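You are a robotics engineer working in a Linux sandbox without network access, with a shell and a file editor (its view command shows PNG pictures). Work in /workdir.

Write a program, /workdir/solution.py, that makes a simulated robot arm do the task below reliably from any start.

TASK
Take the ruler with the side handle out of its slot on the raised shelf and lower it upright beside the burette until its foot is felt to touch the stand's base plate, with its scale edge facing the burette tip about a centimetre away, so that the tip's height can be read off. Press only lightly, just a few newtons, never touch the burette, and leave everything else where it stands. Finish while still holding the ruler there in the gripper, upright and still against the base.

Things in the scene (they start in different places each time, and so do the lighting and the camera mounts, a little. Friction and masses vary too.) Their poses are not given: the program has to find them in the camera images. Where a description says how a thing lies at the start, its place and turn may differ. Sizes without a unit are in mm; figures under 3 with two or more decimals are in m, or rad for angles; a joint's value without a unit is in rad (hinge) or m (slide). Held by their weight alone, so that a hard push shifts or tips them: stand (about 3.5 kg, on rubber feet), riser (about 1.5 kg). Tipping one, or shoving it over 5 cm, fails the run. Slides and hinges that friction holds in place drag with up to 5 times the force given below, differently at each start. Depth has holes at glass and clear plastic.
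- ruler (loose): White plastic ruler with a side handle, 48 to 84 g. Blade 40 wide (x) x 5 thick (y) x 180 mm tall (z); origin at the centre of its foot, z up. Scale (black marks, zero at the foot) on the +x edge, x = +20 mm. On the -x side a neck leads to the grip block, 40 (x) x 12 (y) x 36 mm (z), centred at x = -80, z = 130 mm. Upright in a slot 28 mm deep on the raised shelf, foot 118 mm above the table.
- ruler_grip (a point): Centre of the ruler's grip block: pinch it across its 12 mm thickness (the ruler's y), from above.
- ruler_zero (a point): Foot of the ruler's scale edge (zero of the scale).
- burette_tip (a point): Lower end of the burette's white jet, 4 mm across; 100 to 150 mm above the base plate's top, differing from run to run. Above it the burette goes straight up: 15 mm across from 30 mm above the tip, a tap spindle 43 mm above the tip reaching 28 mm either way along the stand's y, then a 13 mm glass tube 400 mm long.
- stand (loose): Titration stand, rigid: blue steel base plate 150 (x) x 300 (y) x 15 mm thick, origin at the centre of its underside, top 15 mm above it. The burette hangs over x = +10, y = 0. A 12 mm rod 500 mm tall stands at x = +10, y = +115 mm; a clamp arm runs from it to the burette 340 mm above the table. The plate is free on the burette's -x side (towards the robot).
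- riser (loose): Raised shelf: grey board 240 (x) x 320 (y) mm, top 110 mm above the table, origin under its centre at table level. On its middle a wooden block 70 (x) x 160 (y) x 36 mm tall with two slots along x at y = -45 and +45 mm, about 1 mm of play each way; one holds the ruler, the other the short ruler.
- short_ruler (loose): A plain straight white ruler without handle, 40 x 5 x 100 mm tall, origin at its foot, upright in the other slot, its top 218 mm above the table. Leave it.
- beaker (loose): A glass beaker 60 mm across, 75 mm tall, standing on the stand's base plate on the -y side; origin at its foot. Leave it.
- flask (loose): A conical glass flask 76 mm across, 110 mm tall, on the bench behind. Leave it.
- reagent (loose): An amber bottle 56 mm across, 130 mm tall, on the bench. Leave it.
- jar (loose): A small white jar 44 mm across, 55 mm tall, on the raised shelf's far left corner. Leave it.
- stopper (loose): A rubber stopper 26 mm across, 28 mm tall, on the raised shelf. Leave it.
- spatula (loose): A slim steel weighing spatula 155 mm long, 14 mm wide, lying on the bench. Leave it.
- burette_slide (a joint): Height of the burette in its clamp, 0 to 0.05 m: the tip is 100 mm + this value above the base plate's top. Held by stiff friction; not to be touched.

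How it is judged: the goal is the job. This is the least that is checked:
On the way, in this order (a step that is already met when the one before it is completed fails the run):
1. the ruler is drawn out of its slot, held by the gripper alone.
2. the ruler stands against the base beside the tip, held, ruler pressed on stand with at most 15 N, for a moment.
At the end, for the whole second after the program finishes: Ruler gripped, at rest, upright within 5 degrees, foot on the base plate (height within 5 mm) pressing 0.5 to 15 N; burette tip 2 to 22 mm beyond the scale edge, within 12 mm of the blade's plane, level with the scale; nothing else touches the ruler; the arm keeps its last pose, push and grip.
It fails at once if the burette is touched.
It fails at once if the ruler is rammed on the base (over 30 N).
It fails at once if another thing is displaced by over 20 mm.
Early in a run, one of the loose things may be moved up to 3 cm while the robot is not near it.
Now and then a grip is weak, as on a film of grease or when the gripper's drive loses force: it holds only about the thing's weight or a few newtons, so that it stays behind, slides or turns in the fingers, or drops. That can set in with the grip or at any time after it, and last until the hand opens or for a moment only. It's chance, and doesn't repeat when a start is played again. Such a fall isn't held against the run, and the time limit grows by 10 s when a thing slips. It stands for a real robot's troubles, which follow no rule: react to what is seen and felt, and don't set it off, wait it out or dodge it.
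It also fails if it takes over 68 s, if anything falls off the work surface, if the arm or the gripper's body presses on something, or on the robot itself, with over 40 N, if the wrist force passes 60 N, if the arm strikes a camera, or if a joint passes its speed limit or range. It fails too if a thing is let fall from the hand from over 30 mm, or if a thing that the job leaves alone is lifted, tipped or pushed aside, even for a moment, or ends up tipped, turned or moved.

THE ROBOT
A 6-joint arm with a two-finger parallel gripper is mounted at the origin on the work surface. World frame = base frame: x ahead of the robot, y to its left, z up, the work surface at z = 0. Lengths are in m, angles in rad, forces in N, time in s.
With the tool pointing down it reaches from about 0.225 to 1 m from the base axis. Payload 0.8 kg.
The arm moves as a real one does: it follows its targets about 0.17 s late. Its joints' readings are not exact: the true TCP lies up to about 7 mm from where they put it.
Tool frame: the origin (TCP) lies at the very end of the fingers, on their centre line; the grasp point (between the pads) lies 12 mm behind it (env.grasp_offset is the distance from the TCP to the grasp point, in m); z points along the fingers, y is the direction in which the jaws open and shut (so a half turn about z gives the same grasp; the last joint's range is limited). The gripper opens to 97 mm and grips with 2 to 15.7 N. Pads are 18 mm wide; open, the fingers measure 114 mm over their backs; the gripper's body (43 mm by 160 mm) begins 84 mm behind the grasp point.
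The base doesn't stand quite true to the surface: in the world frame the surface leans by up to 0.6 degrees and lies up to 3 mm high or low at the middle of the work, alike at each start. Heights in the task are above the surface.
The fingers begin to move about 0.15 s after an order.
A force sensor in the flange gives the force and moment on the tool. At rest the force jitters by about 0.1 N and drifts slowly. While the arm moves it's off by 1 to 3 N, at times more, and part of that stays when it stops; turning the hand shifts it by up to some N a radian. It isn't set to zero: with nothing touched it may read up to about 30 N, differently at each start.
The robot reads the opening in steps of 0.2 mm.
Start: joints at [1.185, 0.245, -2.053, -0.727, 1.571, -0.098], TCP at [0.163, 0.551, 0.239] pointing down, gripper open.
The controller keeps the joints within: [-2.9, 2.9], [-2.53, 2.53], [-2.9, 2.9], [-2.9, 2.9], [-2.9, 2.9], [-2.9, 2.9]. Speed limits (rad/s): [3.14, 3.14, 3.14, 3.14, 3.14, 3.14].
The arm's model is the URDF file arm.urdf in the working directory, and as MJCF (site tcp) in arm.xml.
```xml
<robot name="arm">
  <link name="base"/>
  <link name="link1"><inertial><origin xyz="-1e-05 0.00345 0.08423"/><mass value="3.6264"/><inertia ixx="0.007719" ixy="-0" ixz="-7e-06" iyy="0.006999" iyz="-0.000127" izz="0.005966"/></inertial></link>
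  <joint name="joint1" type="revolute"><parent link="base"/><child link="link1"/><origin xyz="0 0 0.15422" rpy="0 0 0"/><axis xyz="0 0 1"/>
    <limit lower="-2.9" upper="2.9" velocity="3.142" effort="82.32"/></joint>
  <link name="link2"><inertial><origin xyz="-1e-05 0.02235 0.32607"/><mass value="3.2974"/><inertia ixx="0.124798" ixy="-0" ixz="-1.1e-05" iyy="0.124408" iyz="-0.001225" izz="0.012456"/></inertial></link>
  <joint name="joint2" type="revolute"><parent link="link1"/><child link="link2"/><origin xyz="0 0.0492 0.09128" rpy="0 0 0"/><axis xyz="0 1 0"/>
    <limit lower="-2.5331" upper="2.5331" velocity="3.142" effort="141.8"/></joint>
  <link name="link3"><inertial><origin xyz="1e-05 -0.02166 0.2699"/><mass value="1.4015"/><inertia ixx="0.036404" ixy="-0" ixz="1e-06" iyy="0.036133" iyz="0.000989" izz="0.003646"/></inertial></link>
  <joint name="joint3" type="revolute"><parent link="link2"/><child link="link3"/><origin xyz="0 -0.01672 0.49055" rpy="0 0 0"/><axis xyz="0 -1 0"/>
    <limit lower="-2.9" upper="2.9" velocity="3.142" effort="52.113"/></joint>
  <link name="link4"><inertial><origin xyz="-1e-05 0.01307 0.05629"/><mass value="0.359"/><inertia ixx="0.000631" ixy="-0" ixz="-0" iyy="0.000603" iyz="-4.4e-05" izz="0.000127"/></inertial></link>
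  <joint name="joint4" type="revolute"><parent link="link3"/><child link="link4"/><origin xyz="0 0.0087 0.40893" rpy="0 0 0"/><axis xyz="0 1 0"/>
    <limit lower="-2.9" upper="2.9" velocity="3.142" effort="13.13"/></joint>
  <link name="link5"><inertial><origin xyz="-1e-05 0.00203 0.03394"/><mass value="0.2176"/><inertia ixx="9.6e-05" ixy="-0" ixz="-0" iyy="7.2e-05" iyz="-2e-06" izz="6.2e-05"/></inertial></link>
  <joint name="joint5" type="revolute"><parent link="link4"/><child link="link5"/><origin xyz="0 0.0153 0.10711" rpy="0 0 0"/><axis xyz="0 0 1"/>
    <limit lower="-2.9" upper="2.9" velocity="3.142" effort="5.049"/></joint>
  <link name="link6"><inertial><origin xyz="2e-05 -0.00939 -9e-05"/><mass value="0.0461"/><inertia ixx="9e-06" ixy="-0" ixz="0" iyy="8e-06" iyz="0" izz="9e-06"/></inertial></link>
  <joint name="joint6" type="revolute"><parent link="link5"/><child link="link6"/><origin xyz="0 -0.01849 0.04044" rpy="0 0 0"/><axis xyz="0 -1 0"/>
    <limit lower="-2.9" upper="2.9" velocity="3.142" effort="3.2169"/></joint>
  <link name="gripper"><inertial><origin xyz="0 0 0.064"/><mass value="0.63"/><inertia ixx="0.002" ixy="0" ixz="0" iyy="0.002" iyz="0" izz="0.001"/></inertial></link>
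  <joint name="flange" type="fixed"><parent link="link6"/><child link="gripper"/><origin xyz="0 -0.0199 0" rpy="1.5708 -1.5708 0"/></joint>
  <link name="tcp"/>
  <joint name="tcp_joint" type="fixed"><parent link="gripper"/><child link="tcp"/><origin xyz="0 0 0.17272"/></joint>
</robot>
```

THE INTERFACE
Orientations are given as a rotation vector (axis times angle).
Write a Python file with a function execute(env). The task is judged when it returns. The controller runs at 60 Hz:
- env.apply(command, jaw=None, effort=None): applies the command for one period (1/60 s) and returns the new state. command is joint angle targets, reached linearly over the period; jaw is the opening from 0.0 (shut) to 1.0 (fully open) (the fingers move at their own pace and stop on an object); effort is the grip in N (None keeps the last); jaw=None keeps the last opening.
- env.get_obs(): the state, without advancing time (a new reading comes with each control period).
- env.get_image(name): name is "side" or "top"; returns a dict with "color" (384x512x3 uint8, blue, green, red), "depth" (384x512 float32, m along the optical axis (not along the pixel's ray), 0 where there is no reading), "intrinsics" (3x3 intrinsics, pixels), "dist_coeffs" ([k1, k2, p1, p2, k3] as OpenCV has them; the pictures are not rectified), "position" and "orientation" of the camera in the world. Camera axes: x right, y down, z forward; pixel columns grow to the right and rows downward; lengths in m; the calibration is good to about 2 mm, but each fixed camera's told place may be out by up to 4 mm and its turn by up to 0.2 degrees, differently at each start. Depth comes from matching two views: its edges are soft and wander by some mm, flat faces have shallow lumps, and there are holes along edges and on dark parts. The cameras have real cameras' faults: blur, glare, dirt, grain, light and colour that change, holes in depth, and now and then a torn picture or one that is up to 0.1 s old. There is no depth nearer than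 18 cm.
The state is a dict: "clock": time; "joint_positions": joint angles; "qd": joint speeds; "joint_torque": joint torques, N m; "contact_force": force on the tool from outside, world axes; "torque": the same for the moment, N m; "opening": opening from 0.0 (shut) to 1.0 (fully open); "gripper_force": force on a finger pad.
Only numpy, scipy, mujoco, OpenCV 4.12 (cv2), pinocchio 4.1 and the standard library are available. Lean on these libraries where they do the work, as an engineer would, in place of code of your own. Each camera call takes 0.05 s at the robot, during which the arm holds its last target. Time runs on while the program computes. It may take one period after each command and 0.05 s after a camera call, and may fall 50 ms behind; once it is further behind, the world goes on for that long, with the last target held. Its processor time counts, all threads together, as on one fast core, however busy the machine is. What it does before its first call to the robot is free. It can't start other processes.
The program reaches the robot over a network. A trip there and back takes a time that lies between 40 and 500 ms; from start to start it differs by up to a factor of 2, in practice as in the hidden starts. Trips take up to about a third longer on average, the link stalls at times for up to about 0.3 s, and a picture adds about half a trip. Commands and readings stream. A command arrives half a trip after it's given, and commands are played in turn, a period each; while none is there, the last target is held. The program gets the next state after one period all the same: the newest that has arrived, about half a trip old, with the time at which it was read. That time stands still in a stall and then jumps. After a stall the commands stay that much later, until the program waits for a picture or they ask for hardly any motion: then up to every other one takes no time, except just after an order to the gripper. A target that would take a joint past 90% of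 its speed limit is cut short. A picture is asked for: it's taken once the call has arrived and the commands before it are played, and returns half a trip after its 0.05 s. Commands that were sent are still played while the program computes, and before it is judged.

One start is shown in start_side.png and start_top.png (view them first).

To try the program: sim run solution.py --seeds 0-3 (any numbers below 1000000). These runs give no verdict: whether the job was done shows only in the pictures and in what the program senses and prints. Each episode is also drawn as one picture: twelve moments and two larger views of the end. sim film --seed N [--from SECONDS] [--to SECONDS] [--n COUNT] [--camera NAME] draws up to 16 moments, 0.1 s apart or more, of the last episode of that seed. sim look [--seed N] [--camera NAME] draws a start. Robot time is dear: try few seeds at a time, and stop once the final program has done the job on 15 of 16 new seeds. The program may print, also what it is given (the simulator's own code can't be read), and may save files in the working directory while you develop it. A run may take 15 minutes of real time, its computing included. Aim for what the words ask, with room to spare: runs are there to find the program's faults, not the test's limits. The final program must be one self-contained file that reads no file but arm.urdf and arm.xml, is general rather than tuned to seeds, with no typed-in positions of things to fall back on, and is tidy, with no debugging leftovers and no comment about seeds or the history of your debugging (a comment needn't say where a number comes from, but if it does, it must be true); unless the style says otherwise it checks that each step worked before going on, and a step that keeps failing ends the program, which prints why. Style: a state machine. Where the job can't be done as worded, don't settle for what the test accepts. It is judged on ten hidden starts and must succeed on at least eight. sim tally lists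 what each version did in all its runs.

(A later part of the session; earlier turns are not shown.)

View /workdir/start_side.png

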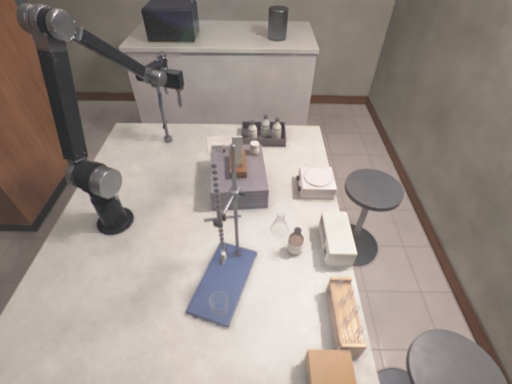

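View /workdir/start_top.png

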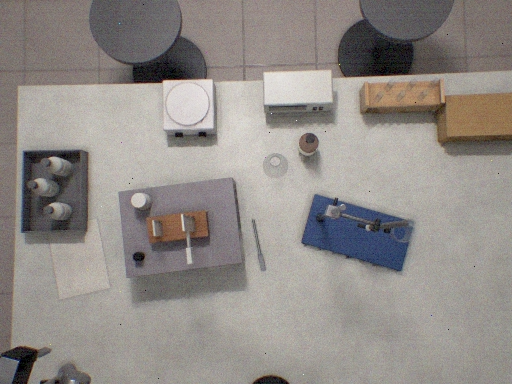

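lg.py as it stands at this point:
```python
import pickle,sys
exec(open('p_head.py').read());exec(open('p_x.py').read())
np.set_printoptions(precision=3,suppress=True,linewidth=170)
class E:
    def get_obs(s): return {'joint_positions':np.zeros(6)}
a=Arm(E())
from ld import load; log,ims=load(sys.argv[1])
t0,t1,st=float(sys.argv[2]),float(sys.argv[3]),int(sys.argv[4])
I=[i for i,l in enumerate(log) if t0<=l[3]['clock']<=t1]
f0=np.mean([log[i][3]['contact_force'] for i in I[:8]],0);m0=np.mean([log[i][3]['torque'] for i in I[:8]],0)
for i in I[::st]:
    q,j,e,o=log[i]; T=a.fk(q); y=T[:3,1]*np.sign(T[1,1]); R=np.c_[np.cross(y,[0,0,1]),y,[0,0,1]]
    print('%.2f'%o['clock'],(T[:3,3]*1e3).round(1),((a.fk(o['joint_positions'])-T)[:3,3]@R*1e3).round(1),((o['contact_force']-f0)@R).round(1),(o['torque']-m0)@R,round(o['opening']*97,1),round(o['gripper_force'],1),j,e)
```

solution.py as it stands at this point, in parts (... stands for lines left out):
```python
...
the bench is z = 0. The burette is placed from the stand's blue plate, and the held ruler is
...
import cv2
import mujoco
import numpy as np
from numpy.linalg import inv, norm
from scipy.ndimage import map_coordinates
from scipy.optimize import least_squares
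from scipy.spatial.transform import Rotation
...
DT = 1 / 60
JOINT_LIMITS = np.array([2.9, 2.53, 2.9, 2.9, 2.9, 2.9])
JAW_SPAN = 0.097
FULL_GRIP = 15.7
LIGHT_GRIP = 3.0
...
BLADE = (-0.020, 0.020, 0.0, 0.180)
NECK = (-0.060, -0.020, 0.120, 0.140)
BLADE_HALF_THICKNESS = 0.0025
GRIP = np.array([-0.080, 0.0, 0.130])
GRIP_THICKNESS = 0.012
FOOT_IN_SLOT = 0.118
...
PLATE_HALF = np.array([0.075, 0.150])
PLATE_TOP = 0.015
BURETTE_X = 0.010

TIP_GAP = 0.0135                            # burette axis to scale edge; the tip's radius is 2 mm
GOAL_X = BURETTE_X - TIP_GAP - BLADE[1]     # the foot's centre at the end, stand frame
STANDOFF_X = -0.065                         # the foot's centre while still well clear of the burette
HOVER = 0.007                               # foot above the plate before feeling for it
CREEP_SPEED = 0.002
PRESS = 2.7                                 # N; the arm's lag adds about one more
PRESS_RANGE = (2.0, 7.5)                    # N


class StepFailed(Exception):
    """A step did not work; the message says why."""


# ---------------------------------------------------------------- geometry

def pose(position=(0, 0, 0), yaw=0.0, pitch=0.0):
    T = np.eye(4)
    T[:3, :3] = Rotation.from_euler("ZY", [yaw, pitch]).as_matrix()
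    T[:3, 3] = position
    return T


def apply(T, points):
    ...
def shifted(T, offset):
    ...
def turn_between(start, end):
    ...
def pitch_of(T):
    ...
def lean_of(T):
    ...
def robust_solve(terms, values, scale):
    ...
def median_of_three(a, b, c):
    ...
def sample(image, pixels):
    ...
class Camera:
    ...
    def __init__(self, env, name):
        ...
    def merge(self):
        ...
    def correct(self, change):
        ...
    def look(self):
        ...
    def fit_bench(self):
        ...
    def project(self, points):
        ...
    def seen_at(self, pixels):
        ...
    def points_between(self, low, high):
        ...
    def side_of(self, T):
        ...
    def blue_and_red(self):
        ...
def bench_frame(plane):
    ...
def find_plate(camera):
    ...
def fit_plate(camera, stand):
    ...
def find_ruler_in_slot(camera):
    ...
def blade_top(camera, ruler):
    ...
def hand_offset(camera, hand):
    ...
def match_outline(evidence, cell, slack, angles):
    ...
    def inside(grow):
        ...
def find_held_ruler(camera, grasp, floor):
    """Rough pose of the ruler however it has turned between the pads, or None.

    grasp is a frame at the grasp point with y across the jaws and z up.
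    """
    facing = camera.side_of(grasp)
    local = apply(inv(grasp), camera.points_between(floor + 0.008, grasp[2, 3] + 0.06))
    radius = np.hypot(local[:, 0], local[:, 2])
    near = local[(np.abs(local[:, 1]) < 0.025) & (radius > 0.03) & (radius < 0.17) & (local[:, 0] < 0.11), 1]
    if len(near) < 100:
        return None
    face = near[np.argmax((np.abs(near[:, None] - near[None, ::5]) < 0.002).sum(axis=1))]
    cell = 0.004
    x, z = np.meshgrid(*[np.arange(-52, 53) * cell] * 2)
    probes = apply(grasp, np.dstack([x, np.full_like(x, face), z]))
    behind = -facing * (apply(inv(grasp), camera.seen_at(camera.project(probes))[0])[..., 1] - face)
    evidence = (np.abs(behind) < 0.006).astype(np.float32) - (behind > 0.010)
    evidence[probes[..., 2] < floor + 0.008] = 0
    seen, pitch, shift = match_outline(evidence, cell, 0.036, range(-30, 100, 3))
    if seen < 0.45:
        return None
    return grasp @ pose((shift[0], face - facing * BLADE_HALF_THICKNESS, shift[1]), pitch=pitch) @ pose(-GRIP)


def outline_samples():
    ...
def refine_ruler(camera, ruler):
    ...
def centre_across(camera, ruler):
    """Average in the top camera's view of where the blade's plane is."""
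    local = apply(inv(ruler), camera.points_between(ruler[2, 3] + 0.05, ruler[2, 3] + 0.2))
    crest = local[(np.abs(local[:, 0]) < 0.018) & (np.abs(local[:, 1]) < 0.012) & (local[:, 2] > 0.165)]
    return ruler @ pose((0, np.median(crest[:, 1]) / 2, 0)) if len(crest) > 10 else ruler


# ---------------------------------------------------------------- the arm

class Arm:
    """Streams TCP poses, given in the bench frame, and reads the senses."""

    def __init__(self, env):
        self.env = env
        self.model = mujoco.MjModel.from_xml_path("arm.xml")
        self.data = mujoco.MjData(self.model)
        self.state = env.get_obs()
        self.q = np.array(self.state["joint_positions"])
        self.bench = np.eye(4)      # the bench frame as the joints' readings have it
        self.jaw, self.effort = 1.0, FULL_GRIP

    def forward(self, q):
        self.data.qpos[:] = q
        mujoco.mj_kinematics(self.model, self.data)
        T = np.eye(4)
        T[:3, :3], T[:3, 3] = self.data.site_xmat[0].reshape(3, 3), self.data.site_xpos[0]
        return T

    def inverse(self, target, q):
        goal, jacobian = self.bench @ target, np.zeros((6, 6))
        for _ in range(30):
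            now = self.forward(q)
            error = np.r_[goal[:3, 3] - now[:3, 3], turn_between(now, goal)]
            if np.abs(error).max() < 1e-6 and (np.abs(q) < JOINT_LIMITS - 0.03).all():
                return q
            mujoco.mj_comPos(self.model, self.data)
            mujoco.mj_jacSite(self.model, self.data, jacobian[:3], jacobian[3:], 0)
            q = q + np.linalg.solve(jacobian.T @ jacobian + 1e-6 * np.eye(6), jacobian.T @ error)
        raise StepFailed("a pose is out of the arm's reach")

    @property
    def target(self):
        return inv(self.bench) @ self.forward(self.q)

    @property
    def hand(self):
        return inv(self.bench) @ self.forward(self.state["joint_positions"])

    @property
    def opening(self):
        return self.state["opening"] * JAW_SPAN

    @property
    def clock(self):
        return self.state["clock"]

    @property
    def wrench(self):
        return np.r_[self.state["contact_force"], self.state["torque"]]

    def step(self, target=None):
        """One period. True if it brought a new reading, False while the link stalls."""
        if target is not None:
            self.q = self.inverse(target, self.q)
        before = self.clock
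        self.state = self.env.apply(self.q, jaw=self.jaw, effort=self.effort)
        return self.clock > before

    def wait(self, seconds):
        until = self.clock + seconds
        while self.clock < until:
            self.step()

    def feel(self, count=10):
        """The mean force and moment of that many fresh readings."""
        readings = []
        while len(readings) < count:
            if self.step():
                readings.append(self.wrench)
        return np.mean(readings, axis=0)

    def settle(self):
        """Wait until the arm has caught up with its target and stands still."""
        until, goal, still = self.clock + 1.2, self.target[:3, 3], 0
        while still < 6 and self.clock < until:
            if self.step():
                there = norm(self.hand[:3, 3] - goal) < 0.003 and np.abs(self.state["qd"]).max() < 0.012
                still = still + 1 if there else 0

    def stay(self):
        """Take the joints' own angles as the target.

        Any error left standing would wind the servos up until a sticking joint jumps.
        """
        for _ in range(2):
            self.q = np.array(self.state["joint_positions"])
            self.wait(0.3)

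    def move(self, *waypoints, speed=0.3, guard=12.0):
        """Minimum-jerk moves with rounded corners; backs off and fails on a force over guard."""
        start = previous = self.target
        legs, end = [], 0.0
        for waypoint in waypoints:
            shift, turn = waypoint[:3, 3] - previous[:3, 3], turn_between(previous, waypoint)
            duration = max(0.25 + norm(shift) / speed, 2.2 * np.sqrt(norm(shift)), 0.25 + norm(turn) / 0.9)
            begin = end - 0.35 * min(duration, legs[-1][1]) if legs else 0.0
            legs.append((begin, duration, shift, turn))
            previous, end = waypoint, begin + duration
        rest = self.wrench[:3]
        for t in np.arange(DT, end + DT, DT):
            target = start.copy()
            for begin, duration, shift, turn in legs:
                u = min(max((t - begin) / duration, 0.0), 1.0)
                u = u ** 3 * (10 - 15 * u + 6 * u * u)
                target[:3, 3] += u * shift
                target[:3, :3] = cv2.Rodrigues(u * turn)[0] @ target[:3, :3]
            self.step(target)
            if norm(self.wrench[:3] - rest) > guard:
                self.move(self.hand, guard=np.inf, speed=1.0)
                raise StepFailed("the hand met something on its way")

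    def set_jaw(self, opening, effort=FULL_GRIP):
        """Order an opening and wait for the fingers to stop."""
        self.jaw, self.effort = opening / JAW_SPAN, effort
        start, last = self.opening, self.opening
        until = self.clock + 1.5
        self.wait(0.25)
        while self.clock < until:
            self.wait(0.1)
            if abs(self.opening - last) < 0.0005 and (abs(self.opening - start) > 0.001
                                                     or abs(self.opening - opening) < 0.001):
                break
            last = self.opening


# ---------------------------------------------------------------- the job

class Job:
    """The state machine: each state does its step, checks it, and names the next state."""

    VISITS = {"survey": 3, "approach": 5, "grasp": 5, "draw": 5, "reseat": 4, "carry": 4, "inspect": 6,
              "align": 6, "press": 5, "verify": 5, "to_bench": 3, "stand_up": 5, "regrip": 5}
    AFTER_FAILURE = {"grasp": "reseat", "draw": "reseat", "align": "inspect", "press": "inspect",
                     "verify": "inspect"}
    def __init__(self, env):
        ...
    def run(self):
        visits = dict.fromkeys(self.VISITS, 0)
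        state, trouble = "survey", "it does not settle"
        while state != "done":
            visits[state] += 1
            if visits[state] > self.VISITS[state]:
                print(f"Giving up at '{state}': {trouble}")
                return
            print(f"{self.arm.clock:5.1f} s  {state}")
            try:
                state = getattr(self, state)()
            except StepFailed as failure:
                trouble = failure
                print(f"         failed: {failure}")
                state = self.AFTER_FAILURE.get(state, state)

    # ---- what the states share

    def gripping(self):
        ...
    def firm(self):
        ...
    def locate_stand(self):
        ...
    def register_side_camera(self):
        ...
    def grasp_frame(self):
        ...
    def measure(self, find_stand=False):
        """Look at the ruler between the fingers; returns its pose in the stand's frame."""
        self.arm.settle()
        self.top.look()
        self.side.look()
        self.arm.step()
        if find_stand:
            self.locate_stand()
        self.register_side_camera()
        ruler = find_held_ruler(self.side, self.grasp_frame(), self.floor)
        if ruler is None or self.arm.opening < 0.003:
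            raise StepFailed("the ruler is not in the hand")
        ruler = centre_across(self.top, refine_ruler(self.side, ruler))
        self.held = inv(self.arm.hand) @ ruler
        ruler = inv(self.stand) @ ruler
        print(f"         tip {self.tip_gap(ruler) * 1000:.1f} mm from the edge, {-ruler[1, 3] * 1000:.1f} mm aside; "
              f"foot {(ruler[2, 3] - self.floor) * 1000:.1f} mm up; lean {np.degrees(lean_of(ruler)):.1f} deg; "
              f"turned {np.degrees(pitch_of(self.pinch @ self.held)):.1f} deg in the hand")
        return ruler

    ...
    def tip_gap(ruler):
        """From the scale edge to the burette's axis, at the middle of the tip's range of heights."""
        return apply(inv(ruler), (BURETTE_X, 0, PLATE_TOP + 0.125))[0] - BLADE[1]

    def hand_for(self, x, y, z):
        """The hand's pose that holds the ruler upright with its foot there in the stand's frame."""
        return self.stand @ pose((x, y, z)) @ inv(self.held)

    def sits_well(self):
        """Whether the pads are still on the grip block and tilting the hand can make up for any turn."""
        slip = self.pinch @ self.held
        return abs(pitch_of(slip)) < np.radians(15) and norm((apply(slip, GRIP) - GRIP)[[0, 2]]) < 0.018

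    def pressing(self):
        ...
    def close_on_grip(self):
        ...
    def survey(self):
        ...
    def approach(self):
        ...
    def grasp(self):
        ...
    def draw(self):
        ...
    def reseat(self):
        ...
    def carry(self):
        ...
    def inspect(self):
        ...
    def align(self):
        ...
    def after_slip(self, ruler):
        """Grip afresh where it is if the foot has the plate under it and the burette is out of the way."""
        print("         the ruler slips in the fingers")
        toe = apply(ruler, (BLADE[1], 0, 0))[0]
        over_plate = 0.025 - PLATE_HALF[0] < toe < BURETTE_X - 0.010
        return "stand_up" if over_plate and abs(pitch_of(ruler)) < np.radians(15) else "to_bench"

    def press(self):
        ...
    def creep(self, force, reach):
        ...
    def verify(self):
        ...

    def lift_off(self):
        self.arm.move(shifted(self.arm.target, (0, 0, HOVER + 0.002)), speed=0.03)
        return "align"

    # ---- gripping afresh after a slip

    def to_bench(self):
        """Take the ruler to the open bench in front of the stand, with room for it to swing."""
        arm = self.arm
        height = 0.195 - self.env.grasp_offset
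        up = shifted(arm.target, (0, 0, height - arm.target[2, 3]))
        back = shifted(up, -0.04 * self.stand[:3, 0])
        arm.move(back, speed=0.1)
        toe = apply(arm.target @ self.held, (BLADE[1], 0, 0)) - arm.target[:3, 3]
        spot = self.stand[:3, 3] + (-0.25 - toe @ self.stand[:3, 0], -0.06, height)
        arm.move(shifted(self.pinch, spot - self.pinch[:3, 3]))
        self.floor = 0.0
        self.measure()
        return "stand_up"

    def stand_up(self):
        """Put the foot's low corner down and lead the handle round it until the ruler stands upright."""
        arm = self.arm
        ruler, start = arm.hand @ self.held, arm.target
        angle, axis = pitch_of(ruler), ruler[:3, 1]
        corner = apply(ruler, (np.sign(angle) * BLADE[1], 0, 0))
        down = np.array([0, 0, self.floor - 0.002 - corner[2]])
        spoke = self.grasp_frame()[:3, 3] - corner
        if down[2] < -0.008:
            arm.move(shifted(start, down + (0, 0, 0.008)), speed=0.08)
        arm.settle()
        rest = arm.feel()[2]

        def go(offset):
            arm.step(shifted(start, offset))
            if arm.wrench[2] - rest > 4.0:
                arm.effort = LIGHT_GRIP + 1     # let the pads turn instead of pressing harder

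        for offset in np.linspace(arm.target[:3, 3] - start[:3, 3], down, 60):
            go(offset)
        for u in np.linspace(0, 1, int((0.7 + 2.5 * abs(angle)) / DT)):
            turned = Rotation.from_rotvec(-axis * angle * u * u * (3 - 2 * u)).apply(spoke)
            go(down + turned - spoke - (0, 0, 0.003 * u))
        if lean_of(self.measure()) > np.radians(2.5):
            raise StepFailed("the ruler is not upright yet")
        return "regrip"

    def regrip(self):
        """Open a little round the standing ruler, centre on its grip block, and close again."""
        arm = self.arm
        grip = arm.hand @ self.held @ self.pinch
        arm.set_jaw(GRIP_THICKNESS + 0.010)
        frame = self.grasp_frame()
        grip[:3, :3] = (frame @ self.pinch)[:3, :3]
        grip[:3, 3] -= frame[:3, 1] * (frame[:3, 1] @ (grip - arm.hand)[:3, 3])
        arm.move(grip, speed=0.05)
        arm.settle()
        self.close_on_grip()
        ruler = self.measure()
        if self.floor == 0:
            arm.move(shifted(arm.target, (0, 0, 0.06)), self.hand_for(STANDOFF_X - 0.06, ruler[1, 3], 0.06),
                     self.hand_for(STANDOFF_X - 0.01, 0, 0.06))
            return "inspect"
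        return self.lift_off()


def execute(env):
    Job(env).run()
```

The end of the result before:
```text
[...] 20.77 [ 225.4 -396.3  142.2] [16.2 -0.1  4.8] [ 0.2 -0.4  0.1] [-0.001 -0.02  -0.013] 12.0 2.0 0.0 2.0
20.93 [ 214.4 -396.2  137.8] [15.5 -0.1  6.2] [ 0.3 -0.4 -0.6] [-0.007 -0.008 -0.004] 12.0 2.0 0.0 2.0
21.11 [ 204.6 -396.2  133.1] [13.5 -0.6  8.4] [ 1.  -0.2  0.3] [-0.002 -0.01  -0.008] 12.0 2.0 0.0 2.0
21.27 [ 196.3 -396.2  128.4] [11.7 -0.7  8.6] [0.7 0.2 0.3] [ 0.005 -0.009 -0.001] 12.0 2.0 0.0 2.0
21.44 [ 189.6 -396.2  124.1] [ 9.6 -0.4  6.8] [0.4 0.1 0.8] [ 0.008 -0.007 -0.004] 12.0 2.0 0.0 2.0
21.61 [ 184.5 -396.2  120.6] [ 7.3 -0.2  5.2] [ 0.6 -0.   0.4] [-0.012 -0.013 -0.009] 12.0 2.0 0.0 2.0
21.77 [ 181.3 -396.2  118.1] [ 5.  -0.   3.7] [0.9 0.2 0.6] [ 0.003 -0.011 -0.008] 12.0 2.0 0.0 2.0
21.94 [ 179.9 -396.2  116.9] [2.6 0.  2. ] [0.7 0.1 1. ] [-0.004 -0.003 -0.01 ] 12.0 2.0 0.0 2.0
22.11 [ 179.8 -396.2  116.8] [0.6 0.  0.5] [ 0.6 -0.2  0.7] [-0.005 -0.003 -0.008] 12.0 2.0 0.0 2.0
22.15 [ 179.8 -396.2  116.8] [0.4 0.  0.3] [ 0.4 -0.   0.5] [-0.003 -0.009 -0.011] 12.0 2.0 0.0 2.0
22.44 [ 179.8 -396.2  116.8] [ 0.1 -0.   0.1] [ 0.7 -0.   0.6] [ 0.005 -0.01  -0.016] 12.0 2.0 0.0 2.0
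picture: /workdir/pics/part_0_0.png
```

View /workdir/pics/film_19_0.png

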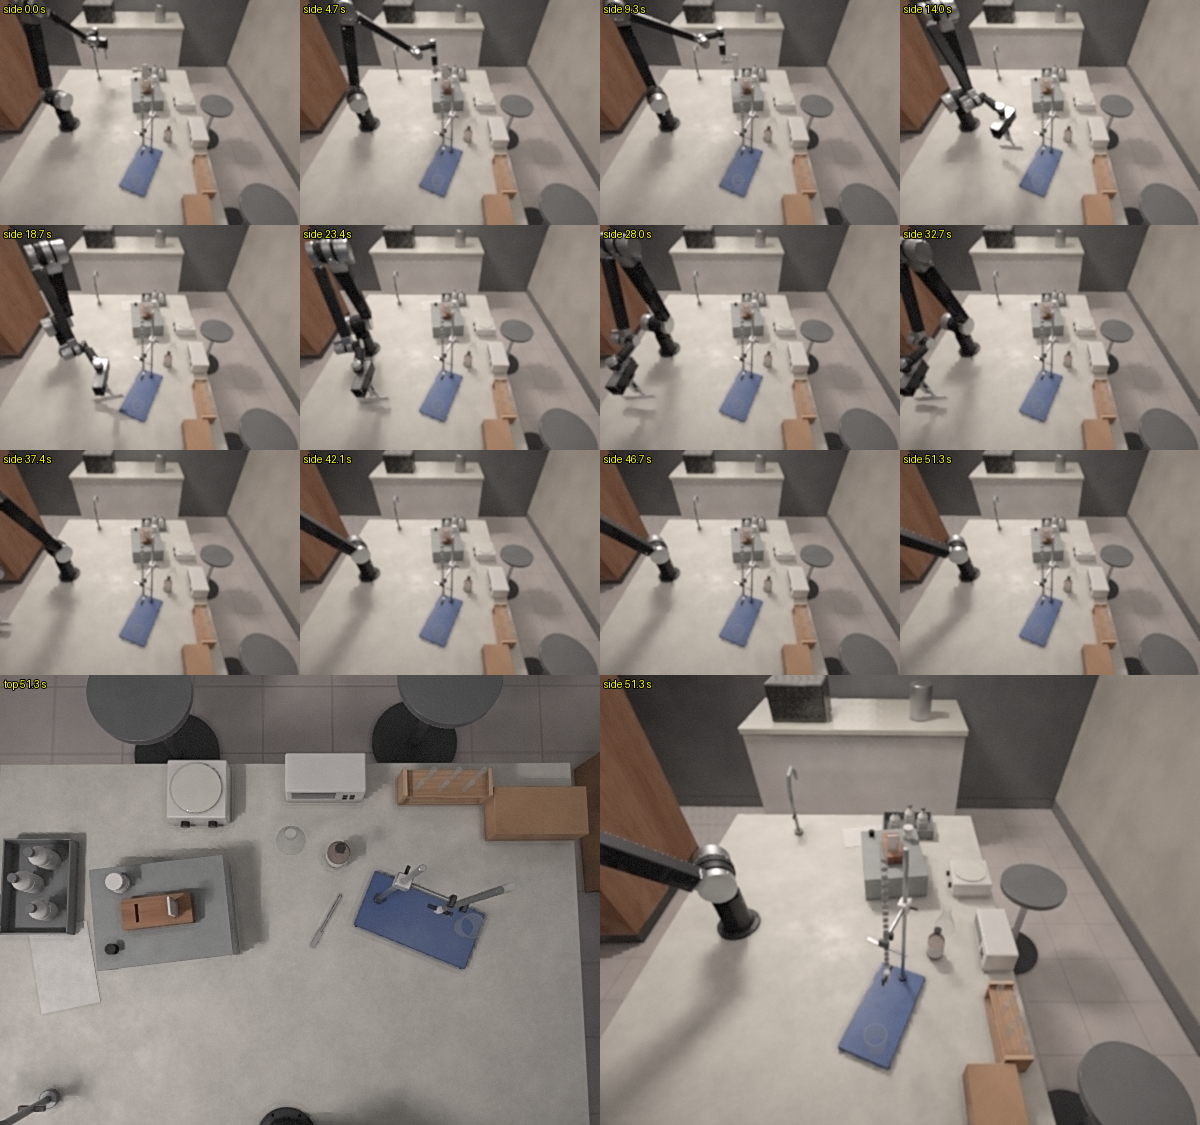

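```bash
cd /workdir; cat > ed.py <<'E'
s=open('solution.py').read()
a=s.index("    def to_bench(self):"); b=s.index("def execute(env):")
s=s[:a]+'''    def to_bench(self):
        """Take the ruler to the open bench between stand and robot, scale edge down, to lay it there."""
        arm = self.arm
        x = (inv(self.stand) @ self.grasp_frame())[0, 3]
        back = shifted(arm.target, min(STANDOFF_X + GRIP[0] - 0.03 - x, 0) * self.stand[:3, 0])
        up = shifted(back, (0, 0, SWING_HEIGHT - self.grasp_frame()[2, 3]))
        spot = (self.stand[0, 3] - 0.38, np.copysign(0.36, self.stand[1, 3]), SWING_HEIGHT)
        tilt = np.clip(np.pi / 2 - pitch_of(self.pinch @ self.held), 0, MAX_TILT)
        if self.floor > 0:
            arm.move(back, speed=0.1)
            arm.move(up, self.hand_at(pose(spot)))
        else:
            arm.move(up)
        arm.move(self.hand_at(pose(spot, pitch=tilt)))
        self.floor = 0.0
        self.measure()
        return "set_down"

    def resting_pitch(self):
        """The ruler is set down on its foot on the plate, and on its scale edge on the bench."""
        return 0.0 if self.floor > 0 else np.pi / 2

    def set_down(self):
        """Put the blade's lowest corner down and lead the handle round it until the ruler rests flat."""
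        arm = self.arm
        ruler, start = arm.hand @ self.held, arm.target
        angle, axis = self.resting_pitch() - pitch_of(ruler), ruler[:3, 1]
        corners = apply(ruler, [(x, 0, z) for x in BLADE[:2] for z in BLADE[2:]])
        corner = corners[np.argmin(corners[:, 2])]
        down = np.array([0, 0, self.floor - 0.002 - corner[2]])
        spoke = self.grasp_frame()[:3, 3] - corner
        if down[2] < -0.010:
            arm.move(shifted(start, down + (0, 0, 0.010)), speed=0.1)
            arm.settle()
        rest = arm.feel()[2]
        path = list(np.linspace(arm.target[:3, 3] - start[:3, 3], down, 60))
        for u in np.linspace(0, 1, int((0.7 + 2.0 * abs(angle)) / DT)):
            turned = Rotation.from_rotvec(axis * angle * u * u * (3 - 2 * u)).apply(spoke)
            path.append(down + turned - spoke - (0, 0, 0.003 * u))
        for offset in path:
            arm.step(shifted(start, offset))
            if arm.wrench[2] - rest > 4.0:
                arm.effort = LIGHT_GRIP     # let the pads turn and slide instead of pressing harder
            if arm.wrench[2] - rest > 8.0:
                break
        ruler = self.measure()
        if abs(pitch_of(ruler) - self.resting_pitch()) < np.radians(3):
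            return "regrip"
        print("         the ruler does not rest flat yet")
        return self.after_slip(ruler) if self.floor > 0 else "to_bench"

    def regrip(self):
        """Open round the resting ruler, bring the hand back to its proper grip, and close again."""
        arm = self.arm
        standing = self.floor > 0
        arm.set_jaw(GRIP_THICKNESS + (0.010 if standing else 0.030))
        frame = self.grasp_frame()
        x, _, z = apply(inv(frame) @ arm.hand @ self.held, GRIP)
        pitch = min(self.resting_pitch(), MAX_TILT)
        arm.move(self.hand_at(frame @ pose((x, 0, z), pitch=pitch)), speed=0.05)
        arm.settle()
        self.held = inv(arm.hand) @ frame @ pose((x, 0, z), pitch=self.resting_pitch()) @ pose(-GRIP)
        self.close_on_grip()
        return self.lift_off() if standing else "from_bench"

    def from_bench(self):
        """Lift the ruler, turn it upright, and bring it back to the stand."""
        frame = self.grasp_frame()
        frame[2, 3] = SWING_HEIGHT
        pitch = min(self.resting_pitch(), MAX_TILT)
        self.arm.move(self.hand_at(frame @ pose(pitch=pitch)), self.hand_at(frame))
        self.arm.move(self.hand_for(STANDOFF_X - 0.06, 0, 0.07), self.hand_for(STANDOFF_X - 0.01, 0, 0.07))
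        return "inspect"


'''+s[b:]
s=s.replace('''    def sits_well(self):''','''    def hand_at(self, frame):
        """The hand's pose with its grasp point at a frame, the way it pinches an upright ruler."""
        return frame @ pose(-GRIP) @ self.pinch

    def sits_well(self):''')
s=s.replace('''"to_bench": 3, "stand_up": 5, "regrip": 5}''','''"to_bench": 3, "set_down": 5, "regrip": 5, "from_bench": 3}''')
s=s.replace('return "stand_up" if','return "set_down" if')
s=s.replace('''"verify": "inspect"}''','''"verify": "inspect", "set_down": "to_bench", "from_bench": "inspect"}''')
s=s.replace('''CREEP_SPEED = 0.002
''','''CREEP_SPEED = 0.002
SWING_HEIGHT = 0.200                        # of the grasp point, for a swinging ruler to clear the bench
MAX_TILT = np.radians(85)                   # of the hand, when it takes the ruler off its scale edge
''')
s=s.replace('''class StepFailed(Exception):
    """A step did not work; the message says why."""
''','''class StepFailed(Exception):
    """A step did not work; the message says why."""


class RulerLost(Exception):
    """The ruler has fallen from the hand."""
''')
s=s.replace('''        self.arm.settle()
        self.top.look()
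        self.side.look()
''','''        self.arm.settle()
        if self.arm.opening < 0.002:
            raise RulerLost
        self.top.look()
        self.side.look()
''')
s=s.replace('''        if ruler is None or self.arm.opening < 0.003:
            raise StepFailed("the ruler is not in the hand")''','''        if ruler is None:
            raise StepFailed("the ruler is not to be seen in the hand")''')
s=s.replace('''                state = self.AFTER_FAILURE.get(state, state)
''','''                state = self.AFTER_FAILURE.get(state, state)
            except RulerLost:
                print("Giving up: the ruler has fallen from the hand.")
                return
''')
s=s.replace("range(-30, 100, 3)","range(-30, 112, 3)")
open('solution.py','w').write(s)
E
python3 ed.py; cat > k.py <<'E'
from solution import *
np.set_printoptions(precision=2,suppress=True)
class E:
    grasp_offset=.0115
    def get_obs(s): return {'joint_positions':np.array([1.185, 0.245, -2.053, -0.727, 1.571, -0.098]),'contact_force':np.zeros(3),'torque':np.zeros(3),'clock':0}
    def apply(s,q,jaw,effort): s.Q.append(q); return dict(s.get_obs(),joint_positions=q)
for sx,sy,yaw in((.48,-.16,-25),(.48,-.36,25),(.6,-.16,25),(.6,-.36,-25)):
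    e=E();e.Q=[];j=Job(e);a=j.arm
    j.pinch=pose(GRIP-(0,0,.0115));j.pinch[:3,:3]=np.diag([1,-1,-1]);j.held=inv(j.pinch);j.stand=pose((sx,sy,0),np.radians(yaw))
    a.move(j.hand_at(pose((.42,.2,.3))),j.hand_for(-.075,0,.07)); print('standoff',a.q)
    spot=(sx-.38,-.36,.2); e.Q=[]
    a.move(j.hand_at(pose(spot)));a.move(j.hand_at(pose(spot,pitch=MAX_TILT)))
    a.move(j.hand_at(pose((spot[0]+.06,spot[1],.1),pitch=MAX_TILT)));print('  flat',a.q,a.data.xpos[3:7].ravel())
    a.move(j.hand_at(pose(spot)));Q=np.array(e.Q);print('  vmax',abs(np.diff(Q,axis=0)).max(0)*60)
    for t in(5,15):
        a.move(j.hand_at(j.stand@pose((-.155,0,.15),pitch=-np.radians(t))));print('  tilt',t,a.q)
E
python3 k.py
```

```text
standoff [-0.43 -0.07 -2.6  -0.96  1.57  0.  ]
  flat [-0.9   0.67 -2.02  0.32  0.68 -0.11] [ 0.21 -0.22  0.63  0.33 -0.35  0.26  0.36 -0.36  0.16  0.34 -0.36  0.12]
  vmax [1.46 0.7  0.67 1.76 1.15 2.03]
  tilt 5 [-0.43  0.15 -2.72 -1.39  1.57  0.  ]
  tilt 15 [-0.43  0.3  -2.82 -1.82  1.57  0.  ]
standoff [-1.    0.28 -2.18 -0.89  1.57 -1.44]
  flat [-0.9   0.67 -2.02  0.32  0.68 -0.11] [ 0.21 -0.22  0.63  0.33 -0.35  0.26  0.36 -0.36  0.16  0.34 -0.36  0.12]
  vmax [0.8  0.7  0.68 1.76 1.15 1.42]
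  tilt 5 [-1.03  0.38 -2.23 -1.05  1.66 -1.47]
  tilt 15 [-1.1   0.39 -2.25 -1.08  1.83 -1.53]
standoff [-0.57  0.23 -2.26 -0.91  1.57 -1.  ]
  flat [-0.74  0.77 -1.75  0.5   0.84 -0.08] [ 0.27 -0.21  0.6   0.46 -0.36  0.26  0.48 -0.36  0.16  0.46 -0.36  0.12]
  vmax [0.98 0.75 0.76 1.67 0.96 1.13]
  tilt 5 [-0.6   0.35 -2.33 -1.15  1.65 -1.03]
  tilt 15 [-0.66  0.37 -2.39 -1.3   1.8  -1.08]
standoff [-0.67  0.28 -2.17 -0.89  1.57 -0.24]
  flat [-0.74  0.77 -1.75  0.5   0.84 -0.08] [ 0.27 -0.21  0.6   0.46 -0.36  0.26  0.48 -0.36  0.16  0.46 -0.36  0.12]
  vmax [0.85 0.75 0.76 1.67 0.96 1.59]
  tilt 5 [-0.68  0.39 -2.26 -1.17  1.59 -0.24]
  tilt 15 [-0.7   0.44 -2.35 -1.47  1.64 -0.25]
```

```bash
cd /workdir; sed -i 's/self.stand\[0, 3\] - 0.38/self.stand[0, 3] - 0.41/' solution.py; (cat solution.py rec.py f1.py; echo T_FAULT=10.) > x.py && sim run x.py --seeds 1-1; (cat solution.py rec.py f1.py; echo T_FAULT=17.) > x.py && sim run x.py --seeds 0-0
```

```text
seed 1: ran (44.61 s, 0.8 s of it while the program computed)
  peaks (forces smoothed over 0.04 s; joint_speed as a share of its limit): {'wrist_N': 4.1, 'joint_speed': 0.66}
  printed:
      0.0 s  survey
      0.0 s  approach
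      3.2 s  grasp
      6.9 s  draw
             the blade rose 20 mm of 20
      8.6 s  carry
     11.9 s  inspect
             tip 17.9 mm from the edge, -5.1 mm aside; foot 52.5 mm up; lean 65.4 deg; turned 65.4 deg in the hand
     13.6 s  to_bench
             tip -45.2 mm from the edge, 21.6 mm aside; foot 115.7 mm up; lean 90.1 deg; turned 65.5 deg in the hand
     17.8 s  set_down
             tip -131.3 mm from the edge, 20.1 mm aside; foot 29.9 mm up; lean 90.1 deg; turned 65.5 deg in the hand
     22.6 s  regrip
     26.7 s  from_bench
     30.4 s  inspect
             tip 63.8 mm from the edge, -5.3 mm aside; foot 51.7 mm up; lean 0.4 deg; turned 5.4 deg in the hand
     33.1 s  align
             tip 50.0 mm from the edge, -0.9 mm aside; foot 7.3 mm up; lean 0.0 deg; turned 5.3 deg in the hand
             tip 13.7 mm from the edge, -0.2 mm aside; foot 7.2 mm up; lean 0.2 deg; turned 5.6 deg in the hand
     36.9 s  press
     41.9 s  verify
             tip 13.5 mm from the edge, 0.7 mm aside; foot 4.2 mm up; lean 0.1 deg; turned 5.4 deg in the hand
             pressing with 4.3 N
    Done: the ruler stands on the plate beside the tip.
    tag 439658
seed 1 drawn, picture: /workdir/pics/film_20_1.png
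1 run
seed 0: ran (42.28 s, 0.85 s of it while the program computed)
  peaks (forces smoothed over 0.04 s; joint_speed as a share of its limit): {'wrist_N': 3.57, 'joint_speed': 0.4}
  printed:
      0.0 s  survey
      0.0 s  approach
      2.7 s  grasp
      6.2 s  draw
             the blade rose 18 mm of 20
      7.8 s  carry
     11.7 s  inspect
             tip 67.6 mm from the edge, -2.3 mm aside; foot 58.2 mm up; lean 0.4 deg; turned -0.4 deg in the hand
     14.1 s  align
             tip 50.8 mm from the edge, -0.4 mm aside; foot 8.9 mm up; lean 0.2 deg; turned -0.6 deg in the hand
             tip 13.6 mm from the edge, 0.7 mm aside; foot 5.2 mm up; lean 0.3 deg; turned -0.3 deg in the hand
     17.3 s  press
             tip 17.2 mm from the edge, 1.1 mm aside; foot 1.6 mm up; lean 1.6 deg; turned -2.1 deg in the hand
             the ruler slips in the fingers
     25.2 s  set_down
             tip 16.7 mm from the edge, -0.2 mm aside; foot 2.2 mm up; lean 1.3 deg; turned -1.9 deg in the hand
     28.7 s  regrip
     32.1 s  align
             tip 14.5 mm from the edge, 0.3 mm aside; foot 9.0 mm up; lean 0.1 deg; turned 0.1 deg in the hand
     33.5 s  press
     39.7 s  verify
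             tip 14.3 mm from the edge, 0.7 mm aside; foot 1.4 mm up; lean 0.7 deg; turned -0.6 deg in the hand
             pressing with 3.1 N
    Done: the ruler stands on the plate beside the tip.
    tag 454600
seed 0 drawn, picture: /workdir/pics/film_21_0.png
1 run
```

```bash
cd /workdir; sim film --seed 1 --from 13.5 --to 30 --n 12 --camera side; python3 lg.py 439658 17.8 28 15
```

View /workdir/pics/part_1_0.png

```text
picture: /workdir/pics/part_1_1.png
17.86 [  74.  -366.3  186.8] [0. 0. 0.] [ 0.1  0.1 -0. ] [-0.004  0.001  0.002] 12.0 2.0 0.0 2.0
18.11 [  73.9 -366.3  178.9] [0.1 0.  7.7] [0.3 0.1 0.2] [ 0.008  0.002 -0.005] 12.0 2.0 0.0 2.0
18.36 [  73.7 -366.1  149.7] [ 1.4 -4.2 29.3] [ 0.3 -0.1  0.8] [-0.008  0.004  0.009] 12.0 2.0 0.0 2.0
18.61 [  73.6 -366.   115.8] [ 1.4 -3.7 34. ] [0.5 0.4 0.5] [ 0.004 -0.006 -0.001] 12.0 2.0 0.0 2.0
18.86 [  73.5 -365.9  100.1] [ 1.3 -3.2 17.5] [ 0.3 -0.1  0.6] [-0.002 -0.021 -0.005] 12.0 2.0 0.0 2.0
19.11 [  73.5 -365.9   99.4] [ 0.9 -1.7  2.2] [ 0.3 -0.5 -0.2] [ 0.    -0.014 -0.005] 12.0 2.0 0.0 2.0
19.36 [  73.5 -365.9   99.4] [ 0.5 -0.6  0.6] [ 0.6 -0.3  0.1] [-0.    -0.018 -0.001] 12.0 2.0 0.0 2.0
19.61 [  73.5 -365.9   99.4] [ 0.4 -0.2  0.2] [ 0.5 -0.5  0.2] [-0.008 -0.013  0.005] 12.0 2.0 0.0 2.0
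19.86 [  73.5 -365.9   97.2] [ 0.4 -0.1  2.1] [ 0.6 -0.6  0.2] [-0.006 -0.004 -0.008] 12.0 2.0 0.0 2.0
20.11 [  73.4 -365.9   94.7] [0.3 0.1 2.4] [ 0.4 -0.3  0.1] [-0.003 -0.003 -0.003] 12.0 2.0 0.0 2.0
20.36 [  73.4 -365.9   92.1] [0.3 0.1 2.5] [0.2 0.1 0.2] [ 0.011  0.012 -0.009] 12.0 2.0 0.0 2.0
20.61 [  73.4 -365.9   89.6] [ 0.5 -0.7  3. ] [ 1.1 -0.1  4.4] [ 0.109  0.209 -0.035] 12.1 2.0 0.0 2.0
20.86 [  73.4 -365.9   88.4] [ 0.3 -0.1  1.4] [ 1.  -0.3  4.6] [ 0.092  0.244 -0.037] 12.0 2.0 0.0 2.0
21.10 [  73.3 -365.9   87.3] [-0.  -0.1  1.3] [ 1.4 -0.2  4.7] [ 0.07   0.192 -0.029] 12.0 2.0 0.0 2.0
21.36 [  73.2 -365.9   86.3] [-0.1 -0.1  1. ] [ 1.2 -0.   4.5] [ 0.043  0.22  -0.016] 12.0 2.0 0.0 2.0
21.61 [  73.2 -365.9   86.3] [-0.1 -0.1  0.1] [ 1.1 -0.2  5. ] [0.011 0.232 0.005] 12.0 2.0 0.0 2.0
22.88 [  73.2 -365.9   86.3] [-0.1 -0.1  0. ] [ 0.4 -0.2  5. ] [-0.036  0.374  0.02 ] 12.0 15.7 0.43298969072164945 15.7
23.14 [  73.2 -365.9   86.3] [ 0.1  1.  -0.7] [0.2 0.1 1.3] [0.    0.068 0.002] 39.7 0.0 0.43298969072164945 15.7
23.39 [  73.2 -365.9   86.3] [ 0.1  1.  -0.7] [ 0.2 -0.1  1.1] [-0.001  0.07  -0.001] 42.0 0.0 0.43298969072164945 15.7
23.63 [  73.1 -365.9   87.1] [ 0.3  1.  -1.5] [ 0.1 -0.1  1.1] [-0.     0.066 -0.007] 42.0 0.0 0.43298969072164945 15.7
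23.89 [  72.2 -365.7   90.8] [-2.8  4.4 -5.1] [ 0.9 -0.4  0.7] [-0.02   0.038  0.009] 42.0 0.0 0.43298969072164945 15.7
24.14 [  70.8 -365.4   96.7] [-3.3  4.9 -8. ] [1.4 0.1 1. ] [-0.054 -0.071  0.061] 42.0 0.0 0.43298969072164945 15.7
24.39 [  69.5 -365.1  102.1] [-3.9  5.6 -8.3] [ 3.5 -0.8 -0.3] [-0.084 -0.231  0.149] 42.0 0.0 0.43298969072164945 15.7
24.64 [  68.8 -365.   104.8] [-3.6  4.6 -5.3] [ 5.3 -0.  -1.4] [-0.086 -0.353  0.235] 42.0 0.0 0.43298969072164945 15.7
24.89 [  68.8 -365.   105.1] [-3.4  3.3 -2.4] [ 5.8 -0.2 -1.5] [-0.066 -0.393  0.275] 42.0 0.0 0.43298969072164945 15.7
25.13 [  68.8 -365.   105.1] [-2.3  2.  -0.7] [ 5.9  0.4 -1.2] [-0.067 -0.386  0.284] 42.0 0.0 0.43298969072164945 15.7
25.39 [  68.8 -365.   105.1] [-0.5  0.5  0. ] [ 5.4  0.3 -1.1] [-0.059 -0.383  0.277] 42.0 0.0 0.43298969072164945 15.7
25.64 [  68.8 -365.   105.1] [-0.1  0.1  0. ] [ 5.8  0.2 -1.1] [-0.062 -0.382  0.282] 42.0 0.0 0.0 3.0
25.88 [  68.8 -365.   105.1] [ 0.  0. -0.] [ 5.8  0.3 -1.2] [-0.055 -0.386  0.281] 32.8 0.0 0.0 3.0
26.14 [  68.8 -365.   105.1] [ 0. -0.  0.] [ 5.9 -0.1 -1.1] [-0.073 -0.356  0.31 ] 12.1 3.0 0.0 3.0
26.39 [  68.8 -365.   105.1] [ 0. -0.  0.] [ 5.7  0.3 -1. ] [-0.065 -0.344  0.275] 12.0 15.7 0.0 15.7
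26.64 [  68.8 -365.   105.1] [ 0. -0.  0.] [ 5.7  0.2 -1. ] [-0.063 -0.348  0.272] 12.0 15.7 0.0 15.7
26.80 [  68.9 -365.1  126.7] [ -0.1  -0.1 -21.6] [ 5.6  0.1 -0.9] [-0.062 -0.348  0.273] 12.0 15.7 0.0 15.7
27.14 [  69.2 -365.3  184.6] [ -1.1   1.  -74.1] [ 5.8 -0.4 -3. ] [-0.07  -0.601  0.28 ] 12.0 15.7 0.0 15.7
27.39 [  69.7 -365.4  196. ] [ -0.7  -0.2 -39. ] [ 5.7  0.4 -1.7] [-0.06  -0.522  0.275] 12.0 15.7 0.0 15.7
27.64 [  71.  -365.4  194.7] [-0.5 -2.2 -2.8] [ 6.1  0.5 -2.3] [-0.039 -0.504  0.218] 12.0 15.7 0.0 15.7
27.89 [  73.4 -365.3  192.5] [ 1.1 -3.5  2.6] [ 5.2  0.2 -1.9] [-0.061 -0.502  0.245] 12.0 15.7 0.0 15.7
```

```text
The path /workdir/pics/part_1_0.png does not exist. Please provide a valid path.
```

View /workdir/pics/part_1_1.png

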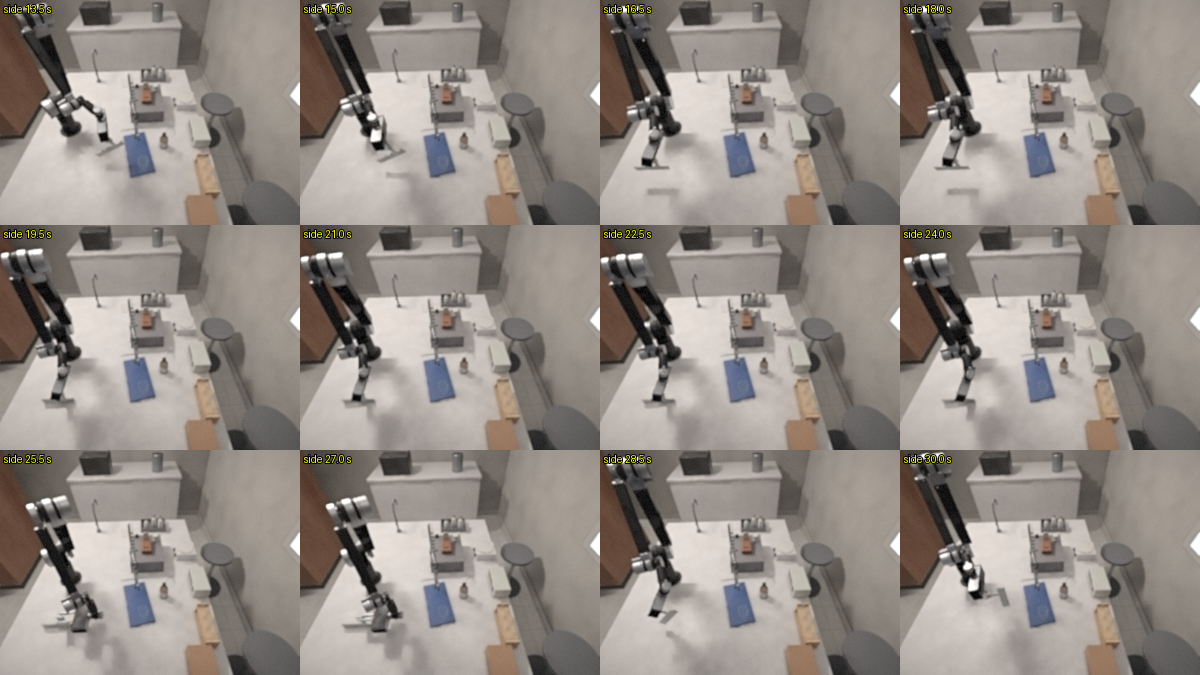

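```bash
cd /workdir; cat > ed.py <<'E'
s=open('solution.py').read()
s=s.replace('''        x, _, z = apply(inv(frame) @ arm.hand @ self.held, GRIP)
''','''        x = apply(inv(frame) @ arm.hand @ self.held, GRIP)[0]
        z = self.floor + (GRIP[2] if standing else BLADE[1] - GRIP[0]) - frame[2, 3]
''')
s=s.replace('''        rest = self.wrench[:3]
''','''        rest = self.wrench[:3]
        guard += 6.0 * sum(norm(leg[3]) for leg in legs)    # turning the hand shifts the sensor's zero
''')
open('solution.py','w').write(s)
E
python3 ed.py; rm data/r*.pkl; cat solution.py rec.py > x.py && sim run x.py --seeds 10-17 | grep -v drawn
```

```text
seed 10: ran (25.28 s, 0.57 s of it while the program computed)
  peaks (forces smoothed over 0.04 s; joint_speed as a share of its limit): {'wrist_N': 4.31, 'joint_speed': 0.4}
  printed:
      0.0 s  survey
      0.0 s  approach
      2.9 s  grasp
      6.7 s  draw
             the blade rose 22 mm of 20
      8.4 s  carry
     11.9 s  inspect
             tip 70.0 mm from the edge, -3.5 mm aside; foot 55.4 mm up; lean 0.5 deg; turned -0.6 deg in the hand
     14.7 s  align
             tip 50.0 mm from the edge, -0.3 mm aside; foot 9.8 mm up; lean 0.3 deg; turned -0.8 deg in the hand
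             tip 13.1 mm from the edge, 0.5 mm aside; foot 7.9 mm up; lean 0.5 deg; turned -0.3 deg in the hand
     18.4 s  press
     22.5 s  verify
             tip 12.6 mm from the edge, 0.9 mm aside; foot 4.1 mm up; lean 0.4 deg; turned -0.3 deg in the hand
             pressing with 3.5 N
    Done: the ruler stands on the plate beside the tip.
    tag 475313
seed 11: ran (25.15 s, 0.61 s of it while the program computed)
  peaks (forces smoothed over 0.04 s; joint_speed as a share of its limit): {'wrist_N': 4.05, 'joint_speed': 0.39}
  printed:
      0.0 s  survey
      0.0 s  approach
      3.2 s  grasp
      6.9 s  draw
             the blade rose 24 mm of 20
      8.6 s  carry
     11.7 s  inspect
             tip 70.9 mm from the edge, -1.4 mm aside; foot 48.7 mm up; lean 4.9 deg; turned 4.9 deg in the hand
     14.5 s  align
             tip 50.3 mm from the edge, 0.1 mm aside; foot 8.3 mm up; lean 1.9 deg; turned 6.8 deg in the hand
             tip 14.0 mm from the edge, -0.4 mm aside; foot 6.3 mm up; lean 0.2 deg; turned 7.0 deg in the hand
     18.1 s  press
     22.5 s  verify
             tip 14.0 mm from the edge, 1.0 mm aside; foot 1.7 mm up; lean 0.2 deg; turned 6.7 deg in the hand
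             pressing with 3.7 N
    Done: the ruler stands on the plate beside the tip.
    tag 446710
seed 12: ran (23.86 s, 0.58 s of it while the program computed)
  peaks (forces smoothed over 0.04 s; joint_speed as a share of its limit): {'wrist_N': 3.44, 'joint_speed': 0.38}
  printed:
      0.0 s  survey
      0.0 s  approach
      3.1 s  grasp
      6.7 s  draw
             the blade rose 20 mm of 20
      8.3 s  carry
     11.7 s  inspect
             tip 66.9 mm from the edge, -4.0 mm aside; foot 58.2 mm up; lean 1.2 deg; turned -1.2 deg in the hand
     14.3 s  align
             tip 49.1 mm from the edge, 1.4 mm aside; foot 10.2 mm up; lean 0.1 deg; turned -1.1 deg in the hand
             tip 13.8 mm from the edge, -0.0 mm aside; foot 8.8 mm up; lean 0.6 deg; turned -0.5 deg in the hand
     17.8 s  press
     21.3 s  verify
             tip 13.0 mm from the edge, 0.2 mm aside; foot 4.7 mm up; lean 0.3 deg; turned -0.7 deg in the hand
             pressing with 3.5 N
    Done: the ruler stands on the plate beside the tip.
    tag 459233
seed 13: ran (32.32 s, 0.63 s of it while the program computed)
  peaks (forces smoothed over 0.04 s; joint_speed as a share of its limit): {'wrist_N': 4.82, 'joint_speed': 0.39}
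  printed:
      0.0 s  survey
      0.0 s  approach
      2.7 s  grasp
             failed: the grip is weak
      6.2 s  reseat
      7.5 s  approach
      8.6 s  grasp
     13.3 s  draw
             the blade rose 20 mm of 20
     15.1 s  carry
     18.6 s  inspect
             tip 65.1 mm from the edge, -2.2 mm aside; foot 57.9 mm up; lean 0.5 deg; turned -0.5 deg in the hand
     21.1 s  align
             tip 50.4 mm from the edge, -0.9 mm aside; foot 8.1 mm up; lean 0.1 deg; turned -0.5 deg in the hand
             tip 13.1 mm from the edge, 1.2 mm aside; foot 9.1 mm up; lean 0.5 deg; turned 0.1 deg in the hand
     24.8 s  press
     29.8 s  verify
             tip 12.8 mm from the edge, 1.7 mm aside; foot 0.7 mm up; lean 0.0 deg; turned -0.3 deg in the hand
             pressing with 3.5 N
    Done: the ruler stands on the plate beside the tip.
    tag 472955
seed 14: ran (24.96 s, 0.48 s of it while the program computed)
  peaks (forces smoothed over 0.04 s; joint_speed as a share of its limit): {'wrist_N': 3.42, 'joint_speed': 0.4}
  printed:
      0.0 s  survey
      0.0 s  approach
      3.0 s  grasp
      6.6 s  draw
             the blade rose 18 mm of 20
      8.4 s  carry
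     11.9 s  inspect
             tip 67.7 mm from the edge, -4.5 mm aside; foot 50.9 mm up; lean 4.1 deg; turned 4.1 deg in the hand
     14.6 s  align
             tip 50.2 mm from the edge, 0.2 mm aside; foot 9.2 mm up; lean 0.5 deg; turned 4.6 deg in the hand
             tip 13.7 mm from the edge, -0.9 mm aside; foot 5.4 mm up; lean 0.1 deg; turned 4.5 deg in the hand
     18.2 s  press
     22.3 s  verify
             tip 13.1 mm from the edge, -0.4 mm aside; foot 0.7 mm up; lean 0.3 deg; turned 4.4 deg in the hand
             pressing with 3.9 N
    Done: the ruler stands on the plate beside the tip.
    tag 470053
seed 15: ran (25.99 s, 0.53 s of it while the program computed)
  peaks (forces smoothed over 0.04 s; joint_speed as a share of its limit): {'wrist_N': 3.73, 'joint_speed': 0.34}
  printed:
      0.0 s  survey
      0.0 s  approach
      3.0 s  grasp
      6.9 s  draw
             the blade rose 19 mm of 20
      8.6 s  carry
     12.0 s  inspect
             tip 64.8 mm from the edge, -1.8 mm aside; foot 60.3 mm up; lean 0.9 deg; turned -0.9 deg in the hand
     14.6 s  align
             tip 51.8 mm from the edge, 0.0 mm aside; foot 4.2 mm up; lean 0.1 deg; turned -1.0 deg in the hand
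             tip 13.5 mm from the edge, -0.6 mm aside; foot 9.2 mm up; lean 0.1 deg; turned -1.0 deg in the hand
     18.1 s  press
     23.4 s  verify
             tip 12.9 mm from the edge, -0.7 mm aside; foot 1.5 mm up; lean 0.1 deg; turned -0.8 deg in the hand
             pressing with 2.8 N
    Done: the ruler stands on the plate beside the tip.
    tag 444955
seed 16: ran (23.51 s, 0.55 s of it while the program computed)
  peaks (forces smoothed over 0.04 s; joint_speed as a share of its limit): {'wrist_N': 4.27, 'joint_speed': 0.39}
  printed:
      0.0 s  survey
      0.0 s  approach
      2.9 s  grasp
      6.5 s  draw
             the blade rose 17 mm of 20
      8.0 s  carry
     11.6 s  inspect
             tip 68.8 mm from the edge, -3.5 mm aside; foot 59.3 mm up; lean 0.7 deg; turned -0.7 deg in the hand
     14.1 s  align
             tip 49.4 mm from the edge, -0.4 mm aside; foot 8.4 mm up; lean 1.0 deg; turned 0.3 deg in the hand
             tip 13.6 mm from the edge, -0.1 mm aside; foot 6.3 mm up; lean 0.2 deg; turned 0.5 deg in the hand
     17.4 s  press
     21.0 s  verify
             tip 13.3 mm from the edge, 0.2 mm aside; foot 1.6 mm up; lean 0.1 deg; turned 0.4 deg in the hand
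             pressing with 3.6 N
    Done: the ruler stands on the plate beside the tip.
    tag 451000
seed 17: ran (24.59 s, 0.53 s of it while the program computed)
  peaks (forces smoothed over 0.04 s; joint_speed as a share of its limit): {'wrist_N': 4.05, 'joint_speed': 0.42}
  printed:
      0.0 s  survey
      0.0 s  approach
      2.9 s  grasp
      6.7 s  draw
             the blade rose 22 mm of 20
      8.4 s  carry
     12.0 s  inspect
             tip 65.3 mm from the edge, -2.3 mm aside; foot 58.5 mm up; lean 1.0 deg; turned -1.0 deg in the hand
     14.6 s  align
             tip 50.6 mm from the edge, -0.9 mm aside; foot 9.6 mm up; lean 0.1 deg; turned -1.0 deg in the hand
             tip 13.9 mm from the edge, -0.7 mm aside; foot 5.0 mm up; lean 0.4 deg; turned -0.5 deg in the hand
     18.4 s  press
     21.8 s  verify
             tip 13.5 mm from the edge, -0.1 mm aside; foot 2.3 mm up; lean 0.1 deg; turned -0.8 deg in the hand
             pressing with 4.7 N
    Done: the ruler stands on the plate beside the tip.
    tag 477741
8 run
```

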